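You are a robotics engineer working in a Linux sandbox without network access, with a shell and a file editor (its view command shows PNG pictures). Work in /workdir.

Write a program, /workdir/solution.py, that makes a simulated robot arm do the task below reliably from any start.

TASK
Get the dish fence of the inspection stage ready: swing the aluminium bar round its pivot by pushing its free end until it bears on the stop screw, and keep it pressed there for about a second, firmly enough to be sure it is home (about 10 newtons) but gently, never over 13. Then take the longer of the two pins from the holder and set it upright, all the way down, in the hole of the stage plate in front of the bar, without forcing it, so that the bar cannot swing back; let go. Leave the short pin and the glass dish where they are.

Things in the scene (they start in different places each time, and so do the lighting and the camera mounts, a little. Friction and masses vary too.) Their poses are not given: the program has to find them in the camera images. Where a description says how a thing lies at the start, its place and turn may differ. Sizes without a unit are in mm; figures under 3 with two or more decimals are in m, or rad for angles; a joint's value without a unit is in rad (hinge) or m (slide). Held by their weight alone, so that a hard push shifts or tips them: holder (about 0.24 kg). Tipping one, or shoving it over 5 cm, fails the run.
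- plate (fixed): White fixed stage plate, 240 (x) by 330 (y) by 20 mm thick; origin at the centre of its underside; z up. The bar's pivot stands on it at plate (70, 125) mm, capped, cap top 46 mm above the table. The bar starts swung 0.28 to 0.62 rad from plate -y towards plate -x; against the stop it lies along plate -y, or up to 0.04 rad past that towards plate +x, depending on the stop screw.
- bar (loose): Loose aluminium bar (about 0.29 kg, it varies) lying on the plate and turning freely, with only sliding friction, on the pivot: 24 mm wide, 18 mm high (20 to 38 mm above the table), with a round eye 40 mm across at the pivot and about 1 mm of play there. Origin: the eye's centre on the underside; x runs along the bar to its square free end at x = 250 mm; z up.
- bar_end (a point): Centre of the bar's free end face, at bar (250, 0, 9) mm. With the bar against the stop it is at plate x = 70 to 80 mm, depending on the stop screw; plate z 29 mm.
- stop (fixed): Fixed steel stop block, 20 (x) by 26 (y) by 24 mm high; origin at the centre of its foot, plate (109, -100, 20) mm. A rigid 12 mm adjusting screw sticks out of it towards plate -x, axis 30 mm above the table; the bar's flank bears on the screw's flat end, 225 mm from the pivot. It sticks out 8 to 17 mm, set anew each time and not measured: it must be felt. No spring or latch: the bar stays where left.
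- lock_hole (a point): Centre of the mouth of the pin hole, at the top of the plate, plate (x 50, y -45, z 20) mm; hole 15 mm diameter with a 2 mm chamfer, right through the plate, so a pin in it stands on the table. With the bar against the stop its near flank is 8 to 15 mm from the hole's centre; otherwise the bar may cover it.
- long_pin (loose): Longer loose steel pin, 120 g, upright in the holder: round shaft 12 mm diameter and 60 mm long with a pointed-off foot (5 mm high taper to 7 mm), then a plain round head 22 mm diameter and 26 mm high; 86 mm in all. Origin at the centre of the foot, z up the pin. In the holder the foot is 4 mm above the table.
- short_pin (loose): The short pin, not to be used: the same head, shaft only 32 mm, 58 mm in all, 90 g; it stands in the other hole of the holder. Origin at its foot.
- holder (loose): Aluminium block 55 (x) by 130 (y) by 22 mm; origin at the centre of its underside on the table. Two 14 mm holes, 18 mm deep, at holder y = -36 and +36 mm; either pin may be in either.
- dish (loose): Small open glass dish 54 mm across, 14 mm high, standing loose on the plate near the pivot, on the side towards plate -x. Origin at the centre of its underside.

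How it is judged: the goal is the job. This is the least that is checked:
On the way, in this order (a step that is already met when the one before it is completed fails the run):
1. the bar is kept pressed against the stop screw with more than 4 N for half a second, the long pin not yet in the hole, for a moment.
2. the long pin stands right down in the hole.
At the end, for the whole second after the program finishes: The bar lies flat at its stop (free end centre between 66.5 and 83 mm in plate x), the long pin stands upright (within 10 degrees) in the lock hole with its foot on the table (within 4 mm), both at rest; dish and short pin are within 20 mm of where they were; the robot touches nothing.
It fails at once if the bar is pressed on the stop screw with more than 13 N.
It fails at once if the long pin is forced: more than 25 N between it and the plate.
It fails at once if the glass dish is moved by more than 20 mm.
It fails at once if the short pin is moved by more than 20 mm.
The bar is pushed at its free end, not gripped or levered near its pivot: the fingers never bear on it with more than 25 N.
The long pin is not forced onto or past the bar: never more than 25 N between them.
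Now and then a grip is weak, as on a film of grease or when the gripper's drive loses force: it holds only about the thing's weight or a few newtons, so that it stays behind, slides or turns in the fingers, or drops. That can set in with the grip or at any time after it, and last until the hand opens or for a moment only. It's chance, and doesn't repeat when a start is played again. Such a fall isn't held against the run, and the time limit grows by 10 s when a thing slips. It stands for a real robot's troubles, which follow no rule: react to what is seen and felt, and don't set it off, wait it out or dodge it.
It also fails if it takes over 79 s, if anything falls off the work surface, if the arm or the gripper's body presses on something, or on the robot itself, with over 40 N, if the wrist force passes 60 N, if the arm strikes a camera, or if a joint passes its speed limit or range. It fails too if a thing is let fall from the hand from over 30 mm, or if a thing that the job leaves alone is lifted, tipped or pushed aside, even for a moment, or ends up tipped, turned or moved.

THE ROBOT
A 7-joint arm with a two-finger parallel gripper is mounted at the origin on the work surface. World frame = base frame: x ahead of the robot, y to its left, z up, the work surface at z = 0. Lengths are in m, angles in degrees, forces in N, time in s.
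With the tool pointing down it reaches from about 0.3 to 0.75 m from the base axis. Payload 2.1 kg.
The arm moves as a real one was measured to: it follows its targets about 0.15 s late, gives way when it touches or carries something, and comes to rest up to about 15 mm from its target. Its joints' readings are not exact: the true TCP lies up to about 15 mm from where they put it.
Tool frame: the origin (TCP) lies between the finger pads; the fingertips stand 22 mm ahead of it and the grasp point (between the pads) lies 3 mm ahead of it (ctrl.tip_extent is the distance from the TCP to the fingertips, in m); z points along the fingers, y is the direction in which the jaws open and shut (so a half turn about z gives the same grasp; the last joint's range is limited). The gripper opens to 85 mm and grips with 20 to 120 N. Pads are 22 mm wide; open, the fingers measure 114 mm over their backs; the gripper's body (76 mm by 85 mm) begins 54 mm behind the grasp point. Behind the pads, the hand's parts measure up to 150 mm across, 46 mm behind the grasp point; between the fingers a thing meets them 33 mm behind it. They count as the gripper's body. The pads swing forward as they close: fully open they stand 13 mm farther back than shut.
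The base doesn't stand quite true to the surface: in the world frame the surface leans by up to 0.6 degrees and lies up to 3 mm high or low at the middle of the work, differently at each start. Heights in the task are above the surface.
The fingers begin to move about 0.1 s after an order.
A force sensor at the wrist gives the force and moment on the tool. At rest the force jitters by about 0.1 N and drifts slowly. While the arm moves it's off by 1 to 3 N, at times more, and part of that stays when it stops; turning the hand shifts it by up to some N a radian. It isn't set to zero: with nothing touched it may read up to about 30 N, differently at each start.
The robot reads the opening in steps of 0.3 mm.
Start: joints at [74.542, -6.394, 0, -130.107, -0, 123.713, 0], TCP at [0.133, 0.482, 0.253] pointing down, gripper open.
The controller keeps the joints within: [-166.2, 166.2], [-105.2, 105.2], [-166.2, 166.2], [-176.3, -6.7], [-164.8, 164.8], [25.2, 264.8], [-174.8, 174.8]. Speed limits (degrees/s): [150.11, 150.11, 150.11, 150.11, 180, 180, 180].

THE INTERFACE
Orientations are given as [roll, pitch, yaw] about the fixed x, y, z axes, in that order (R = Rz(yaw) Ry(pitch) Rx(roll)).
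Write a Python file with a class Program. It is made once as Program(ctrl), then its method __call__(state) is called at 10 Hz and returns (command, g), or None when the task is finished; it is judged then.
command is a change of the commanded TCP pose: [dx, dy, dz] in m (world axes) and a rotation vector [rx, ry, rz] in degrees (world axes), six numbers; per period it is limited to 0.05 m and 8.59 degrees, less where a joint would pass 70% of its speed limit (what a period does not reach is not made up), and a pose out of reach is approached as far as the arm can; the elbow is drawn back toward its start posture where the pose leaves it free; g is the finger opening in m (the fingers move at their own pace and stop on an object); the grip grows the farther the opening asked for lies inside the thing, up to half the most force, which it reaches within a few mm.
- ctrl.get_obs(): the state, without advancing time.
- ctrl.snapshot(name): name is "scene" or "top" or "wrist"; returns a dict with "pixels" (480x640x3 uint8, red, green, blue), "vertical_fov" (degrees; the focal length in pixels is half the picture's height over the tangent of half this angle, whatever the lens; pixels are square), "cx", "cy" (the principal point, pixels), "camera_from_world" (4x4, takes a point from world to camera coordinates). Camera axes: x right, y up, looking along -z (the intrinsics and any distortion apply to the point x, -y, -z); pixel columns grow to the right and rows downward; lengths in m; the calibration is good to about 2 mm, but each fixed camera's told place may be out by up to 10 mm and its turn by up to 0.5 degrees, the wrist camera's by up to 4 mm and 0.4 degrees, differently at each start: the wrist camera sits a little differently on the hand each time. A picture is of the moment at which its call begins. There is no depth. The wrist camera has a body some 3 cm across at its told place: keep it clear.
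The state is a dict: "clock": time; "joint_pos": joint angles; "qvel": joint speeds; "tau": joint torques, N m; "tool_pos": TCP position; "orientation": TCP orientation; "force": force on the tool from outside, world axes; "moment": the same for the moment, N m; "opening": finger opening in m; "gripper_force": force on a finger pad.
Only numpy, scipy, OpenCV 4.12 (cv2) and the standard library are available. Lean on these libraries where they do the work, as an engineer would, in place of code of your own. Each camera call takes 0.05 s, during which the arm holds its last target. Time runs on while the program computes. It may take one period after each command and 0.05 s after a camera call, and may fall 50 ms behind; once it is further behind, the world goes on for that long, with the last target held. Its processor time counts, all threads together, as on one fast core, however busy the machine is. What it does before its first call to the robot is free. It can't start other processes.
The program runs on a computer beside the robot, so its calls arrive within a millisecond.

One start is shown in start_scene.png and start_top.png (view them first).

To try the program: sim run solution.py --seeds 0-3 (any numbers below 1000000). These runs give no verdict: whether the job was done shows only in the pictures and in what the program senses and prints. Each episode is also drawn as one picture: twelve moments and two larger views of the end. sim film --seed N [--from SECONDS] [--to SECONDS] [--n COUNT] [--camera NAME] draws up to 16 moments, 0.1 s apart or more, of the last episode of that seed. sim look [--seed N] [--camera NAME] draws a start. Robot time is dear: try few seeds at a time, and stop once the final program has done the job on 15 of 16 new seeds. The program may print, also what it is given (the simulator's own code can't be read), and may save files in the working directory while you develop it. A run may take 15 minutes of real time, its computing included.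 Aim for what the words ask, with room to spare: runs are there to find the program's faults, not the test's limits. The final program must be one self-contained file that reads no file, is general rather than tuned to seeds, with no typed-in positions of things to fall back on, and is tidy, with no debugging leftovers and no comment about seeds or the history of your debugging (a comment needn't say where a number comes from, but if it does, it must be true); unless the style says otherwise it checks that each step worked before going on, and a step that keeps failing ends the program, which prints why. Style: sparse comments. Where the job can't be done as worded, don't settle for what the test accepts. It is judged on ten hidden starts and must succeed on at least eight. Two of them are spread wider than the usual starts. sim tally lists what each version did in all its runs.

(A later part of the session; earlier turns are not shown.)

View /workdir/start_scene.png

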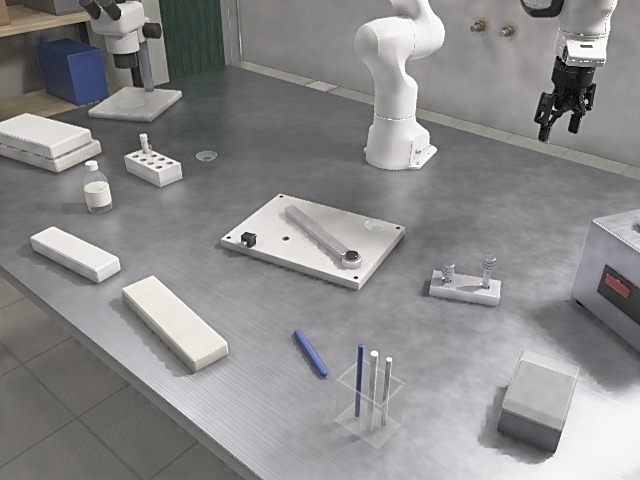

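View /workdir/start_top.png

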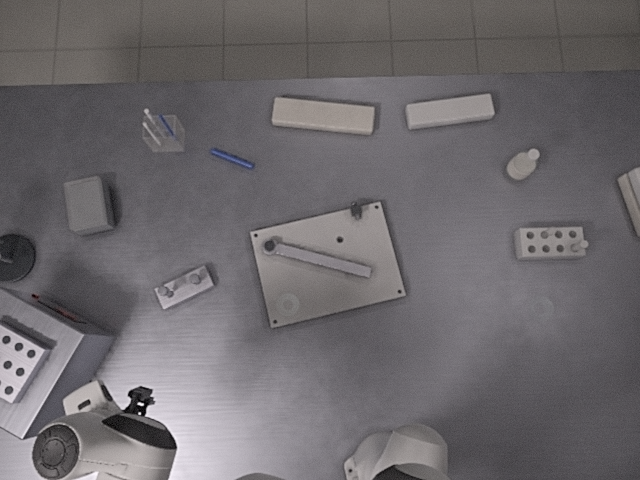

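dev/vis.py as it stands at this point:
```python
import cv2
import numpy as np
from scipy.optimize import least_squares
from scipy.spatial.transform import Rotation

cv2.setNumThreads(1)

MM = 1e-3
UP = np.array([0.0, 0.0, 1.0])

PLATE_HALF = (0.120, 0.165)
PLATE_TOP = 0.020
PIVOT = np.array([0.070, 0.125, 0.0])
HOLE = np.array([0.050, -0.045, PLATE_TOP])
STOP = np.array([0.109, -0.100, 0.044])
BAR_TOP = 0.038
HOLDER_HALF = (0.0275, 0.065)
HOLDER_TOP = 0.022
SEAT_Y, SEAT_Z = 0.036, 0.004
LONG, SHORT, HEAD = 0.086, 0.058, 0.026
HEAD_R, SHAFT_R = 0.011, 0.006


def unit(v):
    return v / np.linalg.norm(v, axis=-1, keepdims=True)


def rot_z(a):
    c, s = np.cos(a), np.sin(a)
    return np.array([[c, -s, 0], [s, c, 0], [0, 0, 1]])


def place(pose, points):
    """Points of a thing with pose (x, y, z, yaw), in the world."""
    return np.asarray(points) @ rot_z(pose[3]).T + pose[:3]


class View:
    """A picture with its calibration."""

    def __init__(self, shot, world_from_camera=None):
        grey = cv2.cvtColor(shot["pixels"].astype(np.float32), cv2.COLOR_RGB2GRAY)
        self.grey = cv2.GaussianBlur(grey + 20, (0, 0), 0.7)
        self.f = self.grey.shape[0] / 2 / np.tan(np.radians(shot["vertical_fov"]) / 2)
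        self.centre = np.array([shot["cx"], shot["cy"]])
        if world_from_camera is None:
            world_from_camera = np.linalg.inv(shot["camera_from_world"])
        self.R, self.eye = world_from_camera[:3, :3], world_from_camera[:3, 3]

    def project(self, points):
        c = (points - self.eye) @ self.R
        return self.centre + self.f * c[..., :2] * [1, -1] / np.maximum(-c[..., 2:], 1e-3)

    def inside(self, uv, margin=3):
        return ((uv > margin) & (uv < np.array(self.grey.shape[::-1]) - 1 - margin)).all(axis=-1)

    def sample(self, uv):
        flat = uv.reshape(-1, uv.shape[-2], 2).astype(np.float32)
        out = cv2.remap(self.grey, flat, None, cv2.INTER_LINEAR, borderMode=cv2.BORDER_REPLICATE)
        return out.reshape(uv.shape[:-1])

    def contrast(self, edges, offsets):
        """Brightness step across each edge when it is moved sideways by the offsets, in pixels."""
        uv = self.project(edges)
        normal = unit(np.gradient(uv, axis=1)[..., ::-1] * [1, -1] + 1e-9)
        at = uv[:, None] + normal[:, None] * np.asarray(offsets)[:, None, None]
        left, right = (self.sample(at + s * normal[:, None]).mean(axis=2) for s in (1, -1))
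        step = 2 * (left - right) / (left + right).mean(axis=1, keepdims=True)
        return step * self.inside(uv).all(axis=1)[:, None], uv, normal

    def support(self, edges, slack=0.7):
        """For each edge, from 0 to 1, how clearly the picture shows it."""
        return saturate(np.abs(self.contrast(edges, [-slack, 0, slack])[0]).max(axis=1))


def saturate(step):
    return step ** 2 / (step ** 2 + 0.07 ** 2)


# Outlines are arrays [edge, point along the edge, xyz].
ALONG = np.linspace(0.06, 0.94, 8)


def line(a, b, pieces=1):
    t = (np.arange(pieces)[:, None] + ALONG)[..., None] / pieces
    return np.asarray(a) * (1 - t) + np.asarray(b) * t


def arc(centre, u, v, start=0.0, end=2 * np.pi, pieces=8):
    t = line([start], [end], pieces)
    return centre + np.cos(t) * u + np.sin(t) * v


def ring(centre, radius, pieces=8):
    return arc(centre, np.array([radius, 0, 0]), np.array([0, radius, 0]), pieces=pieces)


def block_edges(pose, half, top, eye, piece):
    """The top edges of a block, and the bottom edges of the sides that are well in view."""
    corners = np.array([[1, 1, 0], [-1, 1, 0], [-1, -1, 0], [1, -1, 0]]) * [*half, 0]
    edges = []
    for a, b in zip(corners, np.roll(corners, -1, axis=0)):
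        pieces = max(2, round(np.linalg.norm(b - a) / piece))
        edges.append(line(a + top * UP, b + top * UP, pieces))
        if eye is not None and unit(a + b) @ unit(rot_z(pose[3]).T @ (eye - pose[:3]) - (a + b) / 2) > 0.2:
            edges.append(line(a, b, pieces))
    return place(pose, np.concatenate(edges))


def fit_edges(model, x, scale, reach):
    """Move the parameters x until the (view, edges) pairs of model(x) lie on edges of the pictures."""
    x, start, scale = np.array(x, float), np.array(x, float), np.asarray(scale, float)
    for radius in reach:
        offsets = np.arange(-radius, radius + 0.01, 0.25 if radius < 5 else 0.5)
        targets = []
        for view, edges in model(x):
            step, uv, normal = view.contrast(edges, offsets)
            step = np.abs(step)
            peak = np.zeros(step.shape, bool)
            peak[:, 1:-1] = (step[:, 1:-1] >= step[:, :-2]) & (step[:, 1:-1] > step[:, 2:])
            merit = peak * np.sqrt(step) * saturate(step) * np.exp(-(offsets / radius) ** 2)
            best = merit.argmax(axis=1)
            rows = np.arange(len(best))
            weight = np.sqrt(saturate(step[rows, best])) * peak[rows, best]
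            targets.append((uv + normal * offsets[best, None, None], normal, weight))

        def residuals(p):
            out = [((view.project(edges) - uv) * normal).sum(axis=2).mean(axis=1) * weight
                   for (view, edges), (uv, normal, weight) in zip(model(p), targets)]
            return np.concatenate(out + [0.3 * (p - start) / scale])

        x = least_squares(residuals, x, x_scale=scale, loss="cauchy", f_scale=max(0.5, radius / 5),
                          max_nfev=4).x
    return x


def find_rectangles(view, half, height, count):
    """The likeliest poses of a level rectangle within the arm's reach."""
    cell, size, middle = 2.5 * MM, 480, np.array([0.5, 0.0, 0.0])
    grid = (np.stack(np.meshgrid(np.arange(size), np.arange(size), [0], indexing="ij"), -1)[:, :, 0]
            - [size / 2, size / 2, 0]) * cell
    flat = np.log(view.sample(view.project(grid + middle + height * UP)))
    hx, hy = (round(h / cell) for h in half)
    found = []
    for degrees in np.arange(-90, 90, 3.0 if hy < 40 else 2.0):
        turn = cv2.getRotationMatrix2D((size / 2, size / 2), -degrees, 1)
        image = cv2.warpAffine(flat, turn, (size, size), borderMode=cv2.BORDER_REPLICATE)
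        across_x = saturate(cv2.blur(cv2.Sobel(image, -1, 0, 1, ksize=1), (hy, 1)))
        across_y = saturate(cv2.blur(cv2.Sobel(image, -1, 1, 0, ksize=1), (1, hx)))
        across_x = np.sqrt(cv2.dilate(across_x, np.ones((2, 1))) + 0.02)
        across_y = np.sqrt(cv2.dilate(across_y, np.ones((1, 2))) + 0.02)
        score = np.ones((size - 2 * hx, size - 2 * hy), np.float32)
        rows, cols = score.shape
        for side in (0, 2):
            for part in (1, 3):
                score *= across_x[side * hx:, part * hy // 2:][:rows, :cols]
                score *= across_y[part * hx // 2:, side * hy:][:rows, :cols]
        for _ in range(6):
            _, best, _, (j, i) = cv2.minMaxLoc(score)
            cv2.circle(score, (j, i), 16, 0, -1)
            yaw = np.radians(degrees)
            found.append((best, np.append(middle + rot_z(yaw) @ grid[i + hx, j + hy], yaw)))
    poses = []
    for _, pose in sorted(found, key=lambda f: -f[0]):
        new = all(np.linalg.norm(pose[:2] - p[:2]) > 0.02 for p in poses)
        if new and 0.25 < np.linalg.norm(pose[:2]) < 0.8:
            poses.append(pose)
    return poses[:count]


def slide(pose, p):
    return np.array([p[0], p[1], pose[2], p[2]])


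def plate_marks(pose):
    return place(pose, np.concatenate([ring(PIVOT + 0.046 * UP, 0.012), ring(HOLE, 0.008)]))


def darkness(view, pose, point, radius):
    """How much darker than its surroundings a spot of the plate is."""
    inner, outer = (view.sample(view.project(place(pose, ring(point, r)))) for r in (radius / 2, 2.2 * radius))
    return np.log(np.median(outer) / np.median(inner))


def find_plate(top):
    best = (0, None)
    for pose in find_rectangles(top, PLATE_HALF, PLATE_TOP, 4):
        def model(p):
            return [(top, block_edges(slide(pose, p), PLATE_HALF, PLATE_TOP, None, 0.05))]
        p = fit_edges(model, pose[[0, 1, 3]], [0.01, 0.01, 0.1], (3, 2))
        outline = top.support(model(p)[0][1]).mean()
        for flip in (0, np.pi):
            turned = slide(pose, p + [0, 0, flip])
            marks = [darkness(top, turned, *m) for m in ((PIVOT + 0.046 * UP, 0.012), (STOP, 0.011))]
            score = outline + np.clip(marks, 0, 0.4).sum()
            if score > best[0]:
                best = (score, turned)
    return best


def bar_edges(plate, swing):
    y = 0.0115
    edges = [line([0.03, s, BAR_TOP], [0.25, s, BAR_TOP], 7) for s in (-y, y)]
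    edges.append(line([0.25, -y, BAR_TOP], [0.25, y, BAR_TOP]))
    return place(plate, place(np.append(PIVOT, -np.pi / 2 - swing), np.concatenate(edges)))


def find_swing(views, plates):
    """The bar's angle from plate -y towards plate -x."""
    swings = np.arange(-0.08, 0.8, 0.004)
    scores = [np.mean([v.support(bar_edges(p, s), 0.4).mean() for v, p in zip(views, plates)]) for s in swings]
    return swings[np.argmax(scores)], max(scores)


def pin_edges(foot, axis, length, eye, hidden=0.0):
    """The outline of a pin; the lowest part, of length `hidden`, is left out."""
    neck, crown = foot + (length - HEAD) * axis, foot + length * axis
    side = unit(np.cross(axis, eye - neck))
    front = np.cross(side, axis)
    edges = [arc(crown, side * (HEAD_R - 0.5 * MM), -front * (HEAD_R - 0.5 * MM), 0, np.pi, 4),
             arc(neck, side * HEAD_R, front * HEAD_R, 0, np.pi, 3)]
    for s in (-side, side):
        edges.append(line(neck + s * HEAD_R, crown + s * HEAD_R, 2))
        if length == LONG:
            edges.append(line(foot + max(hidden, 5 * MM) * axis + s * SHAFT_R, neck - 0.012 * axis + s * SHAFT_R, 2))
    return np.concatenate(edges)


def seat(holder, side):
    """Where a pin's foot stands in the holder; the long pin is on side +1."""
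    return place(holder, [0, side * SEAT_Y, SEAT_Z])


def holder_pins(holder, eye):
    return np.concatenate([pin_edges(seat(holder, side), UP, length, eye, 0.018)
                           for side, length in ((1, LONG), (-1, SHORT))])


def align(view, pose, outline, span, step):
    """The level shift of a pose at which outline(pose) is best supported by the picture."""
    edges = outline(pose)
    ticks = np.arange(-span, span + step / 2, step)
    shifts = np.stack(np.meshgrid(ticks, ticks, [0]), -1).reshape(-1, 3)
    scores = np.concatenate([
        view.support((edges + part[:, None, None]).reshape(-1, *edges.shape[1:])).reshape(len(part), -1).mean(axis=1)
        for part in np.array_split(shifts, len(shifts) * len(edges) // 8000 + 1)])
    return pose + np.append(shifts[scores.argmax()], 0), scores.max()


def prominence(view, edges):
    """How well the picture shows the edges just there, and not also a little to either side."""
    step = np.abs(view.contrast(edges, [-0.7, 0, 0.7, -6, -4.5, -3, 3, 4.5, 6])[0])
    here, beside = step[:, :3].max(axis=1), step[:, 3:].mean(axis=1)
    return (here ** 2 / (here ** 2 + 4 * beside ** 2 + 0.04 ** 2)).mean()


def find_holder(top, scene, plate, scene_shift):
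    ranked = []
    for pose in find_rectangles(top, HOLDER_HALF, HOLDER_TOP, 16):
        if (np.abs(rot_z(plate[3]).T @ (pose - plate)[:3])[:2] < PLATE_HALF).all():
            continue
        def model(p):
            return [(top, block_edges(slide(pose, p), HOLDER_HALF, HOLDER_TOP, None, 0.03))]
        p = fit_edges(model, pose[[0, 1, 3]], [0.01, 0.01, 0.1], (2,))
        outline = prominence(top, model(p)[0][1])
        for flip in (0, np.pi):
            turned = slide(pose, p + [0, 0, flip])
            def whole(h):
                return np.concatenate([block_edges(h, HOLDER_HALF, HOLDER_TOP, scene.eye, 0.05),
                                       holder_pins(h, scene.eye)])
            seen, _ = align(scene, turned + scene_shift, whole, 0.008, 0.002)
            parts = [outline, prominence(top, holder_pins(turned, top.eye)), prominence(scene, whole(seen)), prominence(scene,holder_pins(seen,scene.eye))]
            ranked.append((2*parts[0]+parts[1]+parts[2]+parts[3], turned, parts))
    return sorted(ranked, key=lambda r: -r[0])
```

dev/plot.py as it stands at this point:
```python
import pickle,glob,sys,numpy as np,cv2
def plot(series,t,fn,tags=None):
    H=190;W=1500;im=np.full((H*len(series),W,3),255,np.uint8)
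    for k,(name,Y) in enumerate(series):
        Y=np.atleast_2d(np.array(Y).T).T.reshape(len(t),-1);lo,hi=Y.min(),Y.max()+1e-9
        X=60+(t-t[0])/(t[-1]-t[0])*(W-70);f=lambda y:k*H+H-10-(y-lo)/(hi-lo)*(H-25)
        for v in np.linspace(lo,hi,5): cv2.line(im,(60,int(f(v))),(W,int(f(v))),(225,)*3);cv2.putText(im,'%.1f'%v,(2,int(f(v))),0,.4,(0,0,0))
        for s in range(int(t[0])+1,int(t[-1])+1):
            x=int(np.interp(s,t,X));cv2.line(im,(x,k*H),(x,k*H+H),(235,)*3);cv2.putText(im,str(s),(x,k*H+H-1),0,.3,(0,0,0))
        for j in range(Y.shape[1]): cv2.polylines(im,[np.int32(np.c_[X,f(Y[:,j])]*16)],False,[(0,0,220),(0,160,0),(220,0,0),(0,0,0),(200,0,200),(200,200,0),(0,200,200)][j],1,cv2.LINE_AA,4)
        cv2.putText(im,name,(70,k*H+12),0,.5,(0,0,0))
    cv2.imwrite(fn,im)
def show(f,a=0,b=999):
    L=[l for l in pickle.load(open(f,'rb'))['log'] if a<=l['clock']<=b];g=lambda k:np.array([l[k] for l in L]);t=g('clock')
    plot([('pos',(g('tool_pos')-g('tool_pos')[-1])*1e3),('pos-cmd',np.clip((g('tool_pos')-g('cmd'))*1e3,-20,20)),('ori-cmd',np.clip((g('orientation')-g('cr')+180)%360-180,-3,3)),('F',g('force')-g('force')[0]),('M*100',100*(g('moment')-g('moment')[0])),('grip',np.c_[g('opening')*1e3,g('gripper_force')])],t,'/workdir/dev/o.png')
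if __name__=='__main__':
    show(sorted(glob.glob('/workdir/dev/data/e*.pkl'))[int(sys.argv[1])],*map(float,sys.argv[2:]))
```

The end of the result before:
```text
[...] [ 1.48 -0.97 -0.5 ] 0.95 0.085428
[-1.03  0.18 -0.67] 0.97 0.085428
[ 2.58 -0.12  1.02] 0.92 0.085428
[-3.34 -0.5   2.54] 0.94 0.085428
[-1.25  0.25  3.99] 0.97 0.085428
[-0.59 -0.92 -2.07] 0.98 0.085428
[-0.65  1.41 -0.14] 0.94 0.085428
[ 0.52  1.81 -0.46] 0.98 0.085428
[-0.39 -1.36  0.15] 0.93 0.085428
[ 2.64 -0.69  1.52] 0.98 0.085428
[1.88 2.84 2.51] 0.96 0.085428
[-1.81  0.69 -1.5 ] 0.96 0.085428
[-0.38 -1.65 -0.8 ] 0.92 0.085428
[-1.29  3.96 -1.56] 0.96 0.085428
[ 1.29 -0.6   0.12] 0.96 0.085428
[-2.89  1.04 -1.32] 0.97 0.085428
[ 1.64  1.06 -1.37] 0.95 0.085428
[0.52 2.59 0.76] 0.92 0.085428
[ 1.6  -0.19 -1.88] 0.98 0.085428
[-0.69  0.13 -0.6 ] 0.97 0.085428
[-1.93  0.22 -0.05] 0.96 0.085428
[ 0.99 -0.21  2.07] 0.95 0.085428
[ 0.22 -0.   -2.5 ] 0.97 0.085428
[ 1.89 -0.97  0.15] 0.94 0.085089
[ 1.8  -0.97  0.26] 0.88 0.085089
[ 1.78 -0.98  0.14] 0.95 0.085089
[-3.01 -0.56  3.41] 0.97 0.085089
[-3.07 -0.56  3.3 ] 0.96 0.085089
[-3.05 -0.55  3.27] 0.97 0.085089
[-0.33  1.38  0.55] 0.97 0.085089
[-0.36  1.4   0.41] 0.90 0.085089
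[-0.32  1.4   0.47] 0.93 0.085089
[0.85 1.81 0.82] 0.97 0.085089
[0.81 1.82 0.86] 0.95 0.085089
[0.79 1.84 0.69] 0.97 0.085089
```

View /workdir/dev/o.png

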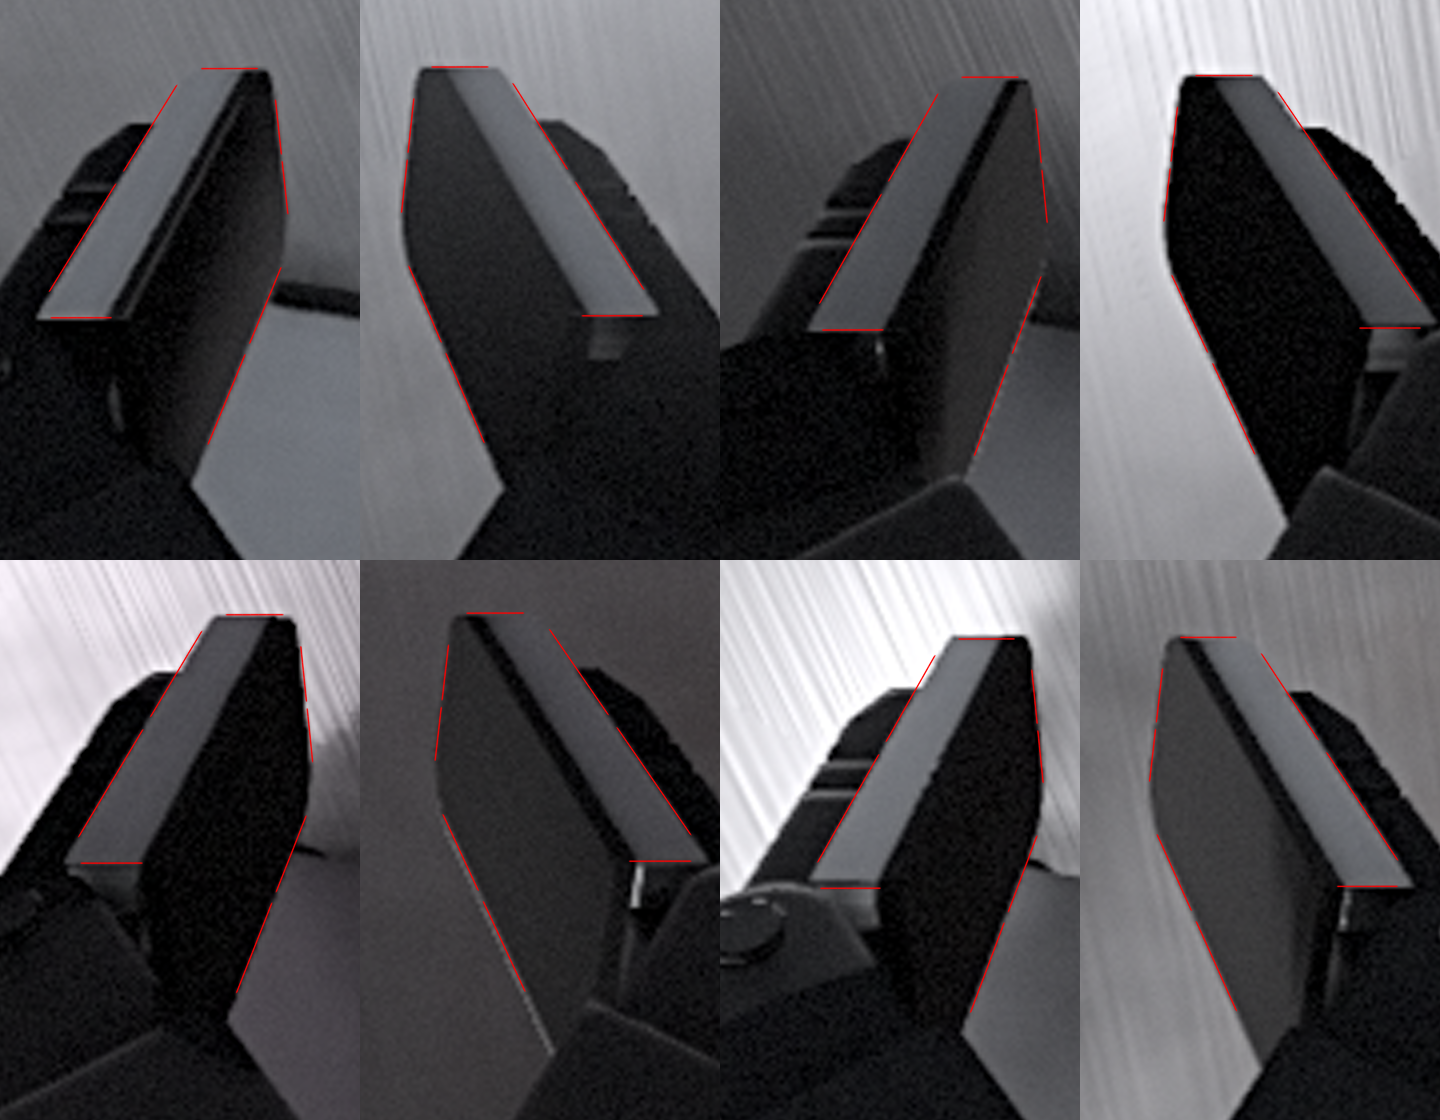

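```bash
cd /workdir/dev; python3 - <<'E'
s=open('vis.py').read()
s=s.replace('''    """Points of a thing with pose (x, y, z, yaw), in the world."""
    return np.asarray(points) @ rot_z(pose[3]).T + pose[:3]
''','''    """Points of a thing with pose (x, y, z, yaw[, lean about x, lean about y]), in the world."""
    turn = rot_z(pose[3])
    if len(pose) > 4:
        turn = Rotation.from_rotvec([pose[4], pose[5], 0]).as_matrix() @ turn
    return np.asarray(points) @ turn.T + pose[:3]
''')
s+='''

def pad_edges():
    """The outline of the fully open pads as the wrist camera sees it, in the tool frame."""
    near, far, inner, outer, tip, heel = np.array([-8.3, 11.3, 42.7, 50.7, 7.7, -27.1]) * MM
    right = np.concatenate([
        line([near + 3 * MM, inner, tip], [far - 3 * MM, inner, tip], 2),
        line([far, inner, tip - 3 * MM], [far, inner, tip - 27 * MM], 2),
        line([near, inner + MM, tip], [near, outer - MM, tip]),
        line([near, outer, tip - 2 * MM], [near, outer, heel + 2 * MM], 2),
        line([near, inner + 2 * MM, heel], [near, outer - MM, heel])])
    return np.concatenate([right, right * [1, -1, 1]])


def mount_error(view):
    """How far the pads appear from their true place in a wrist view given in the tool frame."""
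    pads = pad_edges()
    starts = [align(view, np.array([0, 0, z, 0]), lambda p: pads + p[:3], 0.0056, 0.0007) for z in (-0.003, 0, 0.003)]
    start = max(starts, key=lambda s: s[1])[0][:3]
    error = fit_edges(lambda p: [(view, pads + p)], start, [0.004] * 3, (3, 2, 1.5))
    return error, view.support(pads + error).mean()
'''
open('vis.py','w').write(s)
E
cat > common.py <<'E'
import pickle,glob
import cv2,numpy as np
from scipy.spatial.transform import Rotation
np.set_printoptions(precision=2,suppress=True,linewidth=170)
def draw(im,v,e,c=(0,0,255),k=1):
    for l in v.project(e): cv2.polylines(im,[np.int32(((l+.5)*k-.5)*16)],False,c,1,cv2.LINE_AA,4)
def TT(st):
    T=np.eye(4);T[:3,:3]=Rotation.from_euler('xyz',st['orientation'],degrees=True).as_matrix();T[:3,3]=st['tool_pos'];return T
def big(w,k): return cv2.resize(w['pixels'][...,::-1],None,fx=k,fy=k,interpolation=cv2.INTER_CUBIC)
E
cat > t3.py <<'E'
from vis import *
from common import *
ims=[];ims2=[]
for f in sorted(glob.glob('data/e*.pkl')):
    d=pickle.load(open(f,'rb'));st,w=d['shots']['p1'];I=d['info']
    M=np.linalg.inv(w['camera_from_world']@TT(st));e,s=mount_error(View(w,M));M[:3,3]-=e
    V={k:View(w,TT(st)@M) for k,(st,w) in d['shots'].items()}
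    def pm(p,q=(.108,.153,.005,.0075,.012)):
        return np.concatenate([block_edges(p,PLATE_HALF,PLATE_TOP,None,.04),place(p,np.concatenate([ring(np.array([a*q[0],b*q[1],PLATE_TOP]),q[2],6) for a in(-1,1) for b in(-1,1)]+[ring(HOLE,q[3]),ring(PIVOT+.046*UP,q[4])]))])
    v=V['p1'];p,s=max((align(v,I['pl']+[0,0,z,0],pm,.03,.002) for z in(-.01,0,.01)),key=lambda c:c[1])
    p=fit_edges(lambda p:[(v,pm(p))],np.r_[p,0,0],[.01]*3+[.03]*3,(8,5,3,2))
    x=fit_edges(lambda p:[(v,pm(p[:6],p[6:]))],np.r_[p,.108,.153,.005,.0075,.012],[.01]*3+[.03]*3+[.003]*5,(4,3,2))
    p2=fit_edges(lambda p:[(V['p2'],pm(p))],p,[.01]*3+[.03]*3,(5,3,2))
    print('plate',(p[:4]-I['pl'])*1e3,np.degrees(p[4:]),x[6:]*1e3,v.support(pm(p)).mean(),(place(p2,HOLE)-place(p,HOLE))*1e3)
    im=big(d['shots']['p1'][1],2);draw(im,v,pm(x[:6],x[6:]),k=2);ims.append(im[50:800,200:1240])
    def hm(h,v): return np.concatenate([block_edges(h,HOLDER_HALF,HOLDER_TOP,None,.03),holder_pins(h,v.eye)])
    for k in('h1','h2'):
        v=V[k];h,s=max((align(v,I['H']+[0,0,z,0],lambda h:hm(h,v),.03,.0015) for z in(-.01,0,.01)),key=lambda c:c[1])
        h=fit_edges(lambda h:[(v,hm(h,v))],h,[.01]*3+[.05],(6,4,3,2))
        print(k,(h-I['H'])*1e3,s,prominence(v,hm(h,v)))
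    im=big(d['shots'][k][1],3);draw(im,v,hm(h,v),k=3);ims2.append(im[560:1160,380:1180] if h[3]<1.5 else im[560:1160,780:1580])
cv2.imwrite('o.png',np.vstack([np.hstack(ims[i*2:i*2+2]) for i in range(2)]))
cv2.imwrite('w.png',np.vstack([np.hstack(ims2[i*2:i*2+2]) for i in range(2)]))
E
python3 t3.py
```

View /workdir/dev/o.png

View /workdir/dev/w.png

```text
plate [ -1.03 -13.78   6.59  12.75] [-0.8  -0.15] [108.16 153.24   4.94   8.22  12.37] 0.9119375 [-0.07 -0.26 -0.14]
h1 [  2.24 -10.93  10.51   2.42] 0.73718536 0.66610813
h2 [  2.44 -10.05   7.62  -0.62] 0.62547475 0.6158517
plate [  9.06 -10.32   2.94  13.75] [-0.09 -0.55] [108.06 153.41   5.05   8.17  12.66] 0.8420114 [-0.75 -0.08 -0.13]
h1 [11.35 -1.75  3.96 35.  ] 0.66724795 0.65067244
h2 [ 9.94 -1.38  6.16 58.22] 0.64675856 0.6529116
plate [ -0.67 -10.06   3.19  -1.74] [-0.77 -1.05] [108.21 153.31   4.95   8.2   12.53] 0.89378166 [-1.32  2.59 -0.7 ]
h1 [13.72 -7.1   4.82 10.53] 0.71640474 0.6731828
h2 [13.31 -6.08  5.38 -1.56] 0.6788107 0.63426703
plate [ 5.16 -5.29  3.94 10.91] [-0.63 -0.27] [108.11 153.28   4.98   8.33  12.62] 0.8977396 [-1.22  2.02 -0.34]
h1 [ 7.44 -2.74  3.82 22.02] 0.727174 0.6495455
h2 [ 7.89 -1.52  2.27 16.93] 0.58723915 0.5632787
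```

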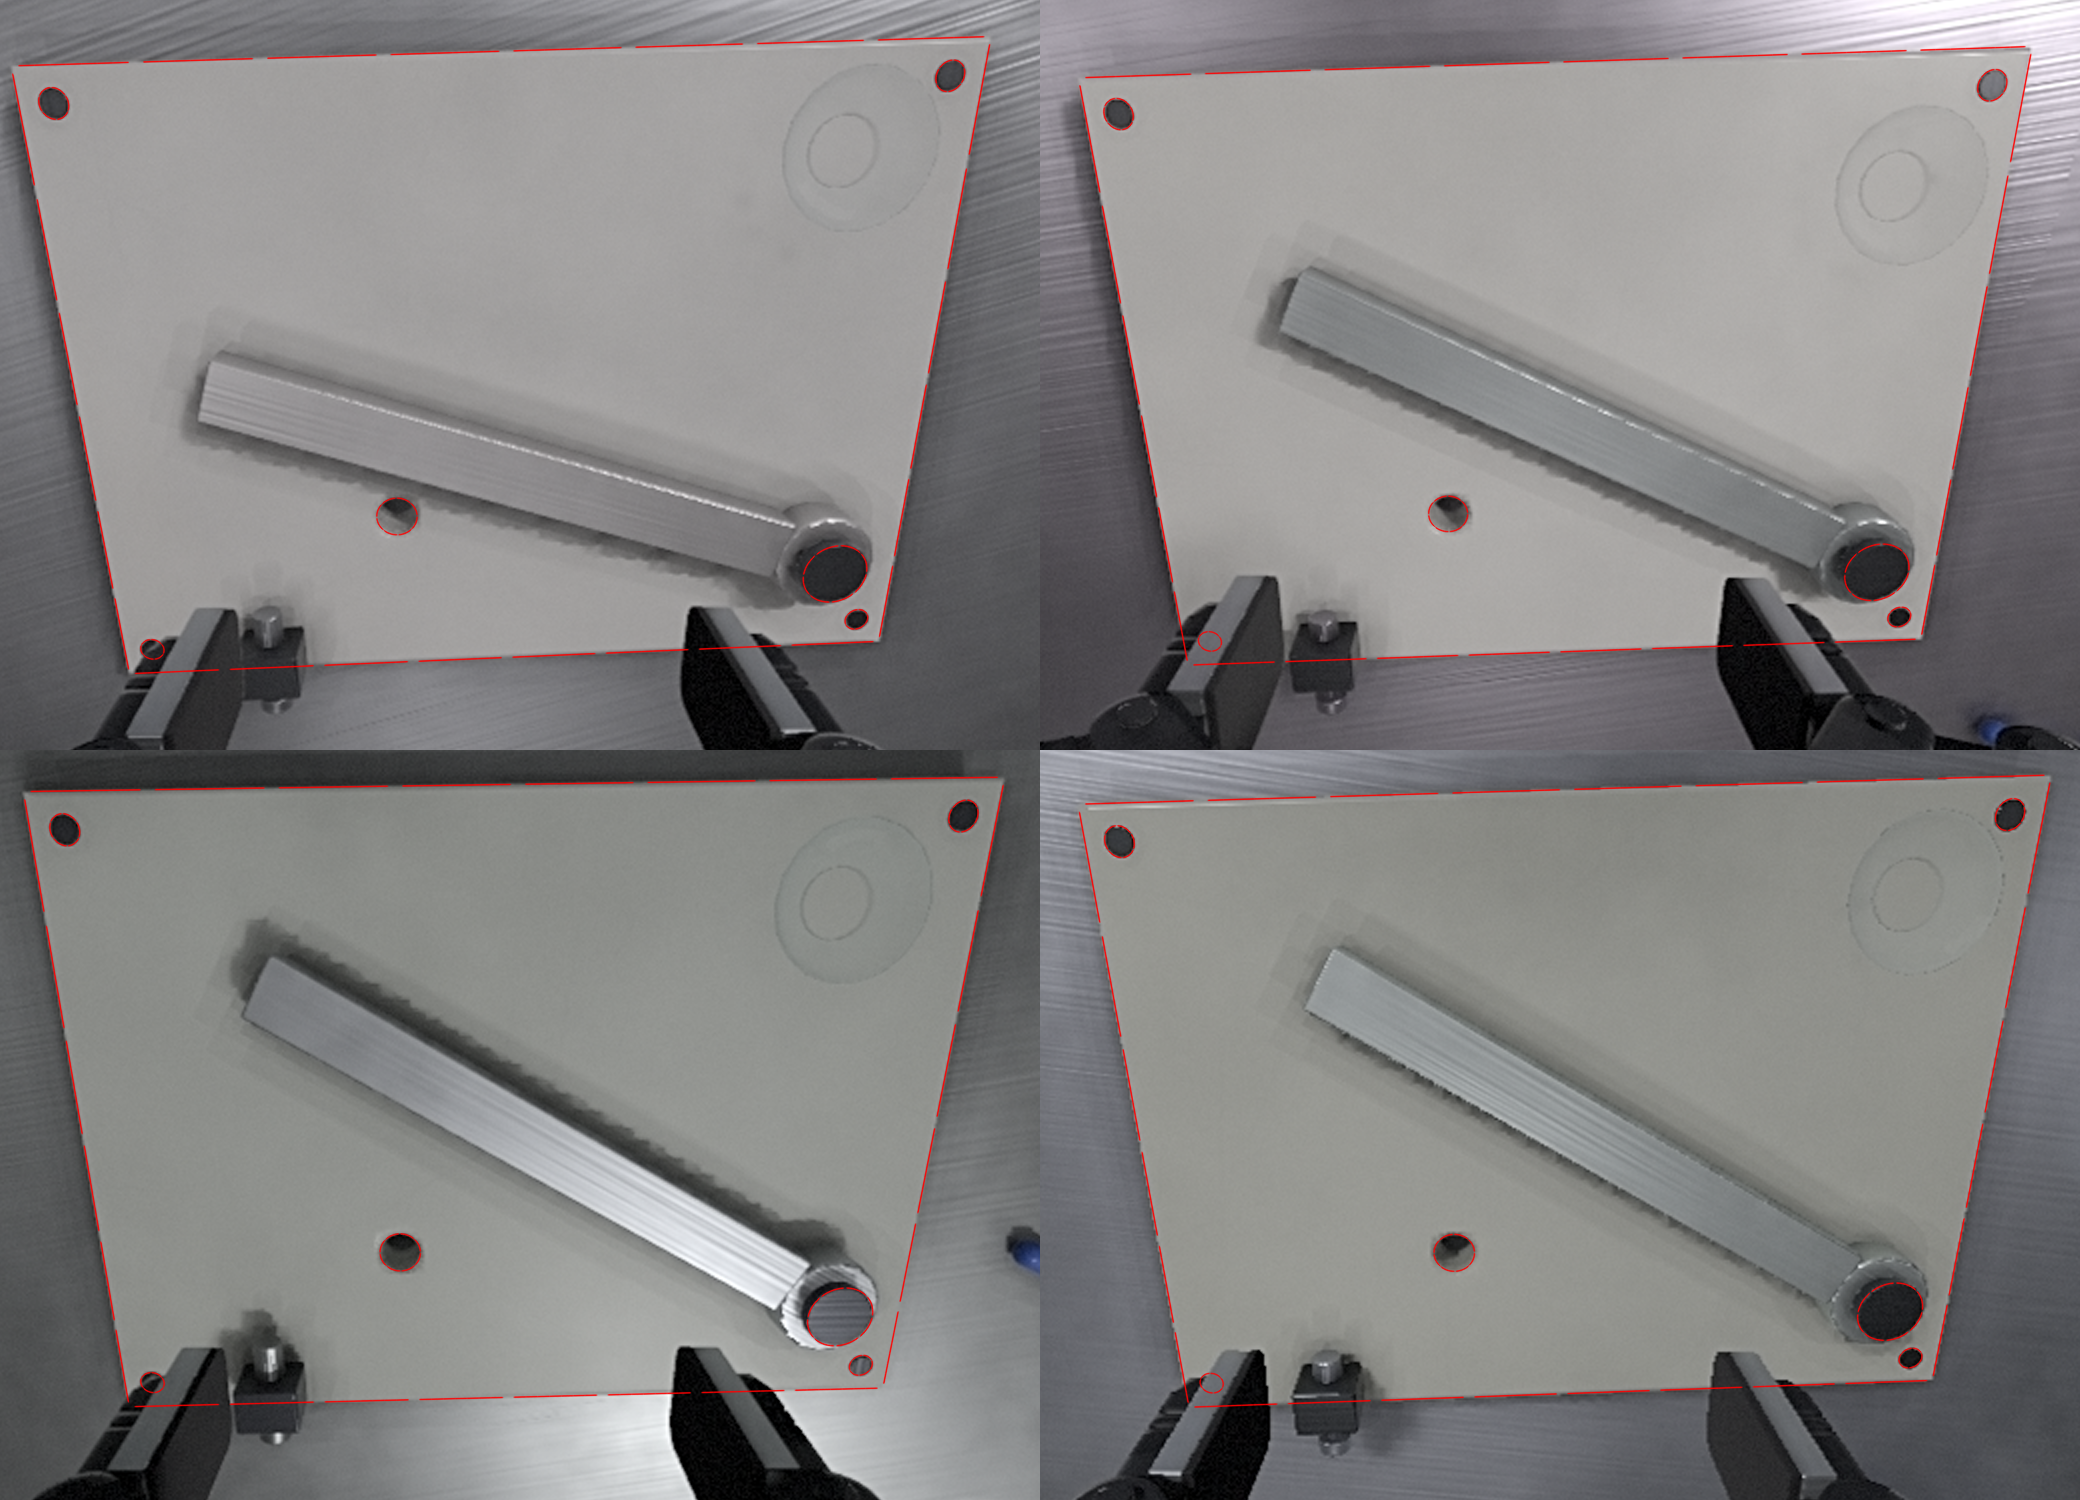

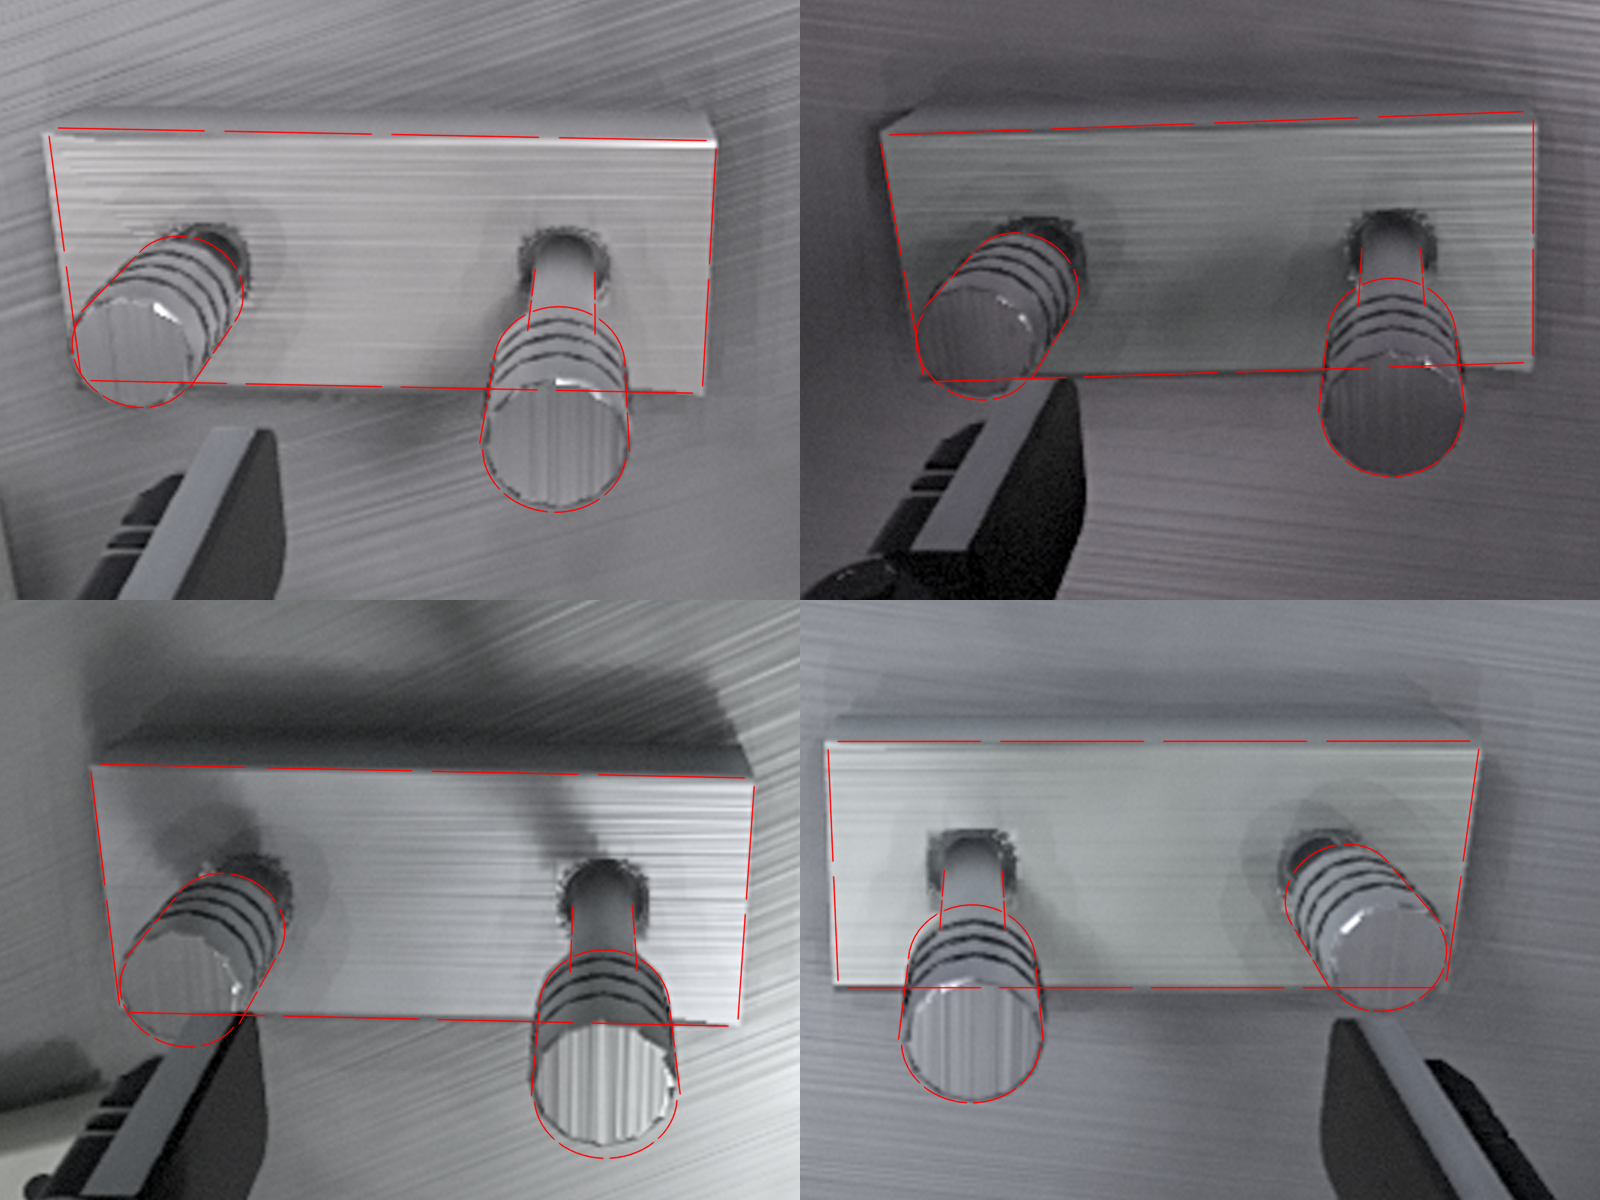

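```bash
cd /workdir/dev; python3 - <<'E'
s=open('vis.py').read()
s=s.replace('''def saturate(''','''class Grooves:
    """A view that responds to thin dark lines in place of brightness steps."""

    def __init__(self, view):
        self.view, self.project = view, view.project

    def contrast(self, edges, offsets):
        uv, normal, at = self.view.probe(edges, offsets)
        left, middle, right = (self.view.sample(at + s * normal[:, None]).mean(axis=2) for s in (2, 0, -2))
        depth = np.maximum(np.minimum(left, right) - middle, 0) / middle.mean(axis=1, keepdims=True)
        return depth * self.view.inside(uv).all(axis=1)[:, None], uv, normal

    support = View.support


def saturate(''')
s=s.replace('''    def contrast(self, edges, offsets):
        """Brightness step across each edge when it is moved sideways by the offsets, in pixels."""
        uv = self.project(edges)
        normal = unit(np.gradient(uv, axis=1)[..., ::-1] * [1, -1] + 1e-9)
        at = uv[:, None] + normal[:, None] * np.asarray(offsets)[:, None, None]
''','''    def probe(self, edges, offsets):
        uv = self.project(edges)
        normal = unit(np.gradient(uv, axis=1)[..., ::-1] * [1, -1] + 1e-9)
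        return uv, normal, uv[:, None] + normal[:, None] * np.asarray(offsets)[:, None, None]

    def contrast(self, edges, offsets):
        """Brightness step across each edge when it is moved sideways by the offsets, in pixels."""
        uv, normal, at = self.probe(edges, offsets)
''')
s+='''
def pin_grooves(foot, axis, length, eye, G=(0.006,0.012,0.018)):
    neck = foot + (length - HEAD) * axis
    side = unit(np.cross(axis, eye - neck))
    front = np.cross(side, axis)
    return np.concatenate([arc(neck + h * axis, side * HEAD_R, front * HEAD_R, 0.3, np.pi - 0.3, 4) for h in G])
'''
open('vis.py','w').write(s)
E
cat > t4.py <<'E'
from vis import *
from common import *
ims2=[]
for f in sorted(glob.glob('data/e*.pkl')):
    d=pickle.load(open(f,'rb'));st,w=d['shots']['p1'];I=d['info']
    M=np.linalg.inv(w['camera_from_world']@TT(st));e,s=mount_error(View(w,M));M[:3,3]-=e
    V={k:View(w,TT(st)@M) for k,(st,w) in d['shots'].items()}
    def hm(h,v): return np.concatenate([block_edges(h,HOLDER_HALF,HOLDER_TOP,None,.03),holder_pins(h,v.eye)])
    v=V['h1'];h,s=max((align(v,I['H']+[0,0,z,0],lambda h:hm(h,v),.03,.0015) for z in(-.01,0,.01)),key=lambda c:c[1])
    h=fit_edges(lambda h:[(v,hm(h,v))],h,[.01]*3+[.05],(6,4,3,2))
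    for k in('h1','h2'):
      v=V[k]
      for sd,L in((1,LONG),(-1,SHORT)):
        hs=np.arange(0,.026,.0002);r=np.array([Grooves(v).contrast(pin_grooves(seat(h,sd),UP,L,v.eye,[x]),[0])[0].mean() for x in hs])
        pk=[i for i in range(1,len(r)-1) if r[i]>max(r[i-1],r[i+1],.04)];print(k,sd,hs[pk]*1e3,r[pk])
    def m(x):
        o=[]
        for k in('h1','h2'):
            v=V[k];o.append((v,block_edges(x[:4],HOLDER_HALF,HOLDER_TOP,None,.03)))
            for j,(sd,L) in enumerate(((1,LONG),(-1,SHORT))):
                ax=unit(np.r_[x[7+2*j:9+2*j],1])
                o+=[(v,pin_edges(seat(x[:4],sd),ax,L,v.eye,.018)),(Grooves(v),pin_grooves(seat(x[:4],sd),ax,L,v.eye,x[4:7]))]
        return o
    x=fit_edges(m,np.r_[h,.006,.0125,.019,0,0,0,0],[.01]*3+[.05]+[.003]*3+[.03]*4,(4,3,2,2));print(x*1e3)
E
python3 t4.py
```

```text
h1 1 [ 4.6 10.4 16. ] [0.04 0.08 0.06]
h1 -1 [ 7.2 13.2 18.6] [0.08 0.07 0.12]
h2 1 [ 2.4  3.2  7.4  9.  13.6 14.8] [0.05 0.06 0.05 0.09 0.05 0.05]
h2 -1 [ 4.2 10.4 16.2] [0.23 0.18 0.24]
[ 465.95  357.33    9.05 -307.74    9.92   16.     18.61   -6.21    8.87  -23.11    8.95]
h1 1 [12.  18.2] [0.11 0.1 ]
h1 -1 [ 0.4  9.8 15.6 21.4] [0.14 0.05 0.04 0.1 ]
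h2 1 [ 5. 11. 17.] [0.09 0.13 0.09]
h2 -1 [ 7.2 13.2 19. ] [0.24 0.16 0.2 ]
[414.67 414.56  -1.71 144.49   5.04  10.67  16.63   4.29  -2.46  25.19 -72.99]
h1 1 [ 5.4 11.  17.  23.4] [0.06 0.12 0.13 0.08]
h1 -1 [ 6.6 12.8 18.4] [0.12 0.08 0.14]
h2 1 [ 3.2  8.8 14.8] [0.13 0.23 0.18]
h2 -1 [ 4.4 10.6 14.2 16.2 17. ] [0.19 0.13 0.05 0.12 0.11]
[ 489.87  383.64    5.54 -426.79    4.09   15.54   15.54   -5.61   -2.62   -1.93  -30.55]
h1 1 [ 7.   9.  13.2 19.2] [0.09 0.05 0.11 0.08]
h1 -1 [ 0.2  9.8 16.  21.8] [0.13 0.11 0.09 0.18]
h2 1 [ 5.4  7.8 11.  13.  17.  18.8] [0.09 0.06 0.11 0.06 0.1  0.04]
h2 -1 [ 7.   9.   9.6 15.4 20.6 22. ] [0.06 0.13 0.13 0.1  0.1  0.09]
[ 506.84  418.59   -3.   3273.67    7.19   13.17   19.11   -3.56   21.79  -19.75   75.22]
```

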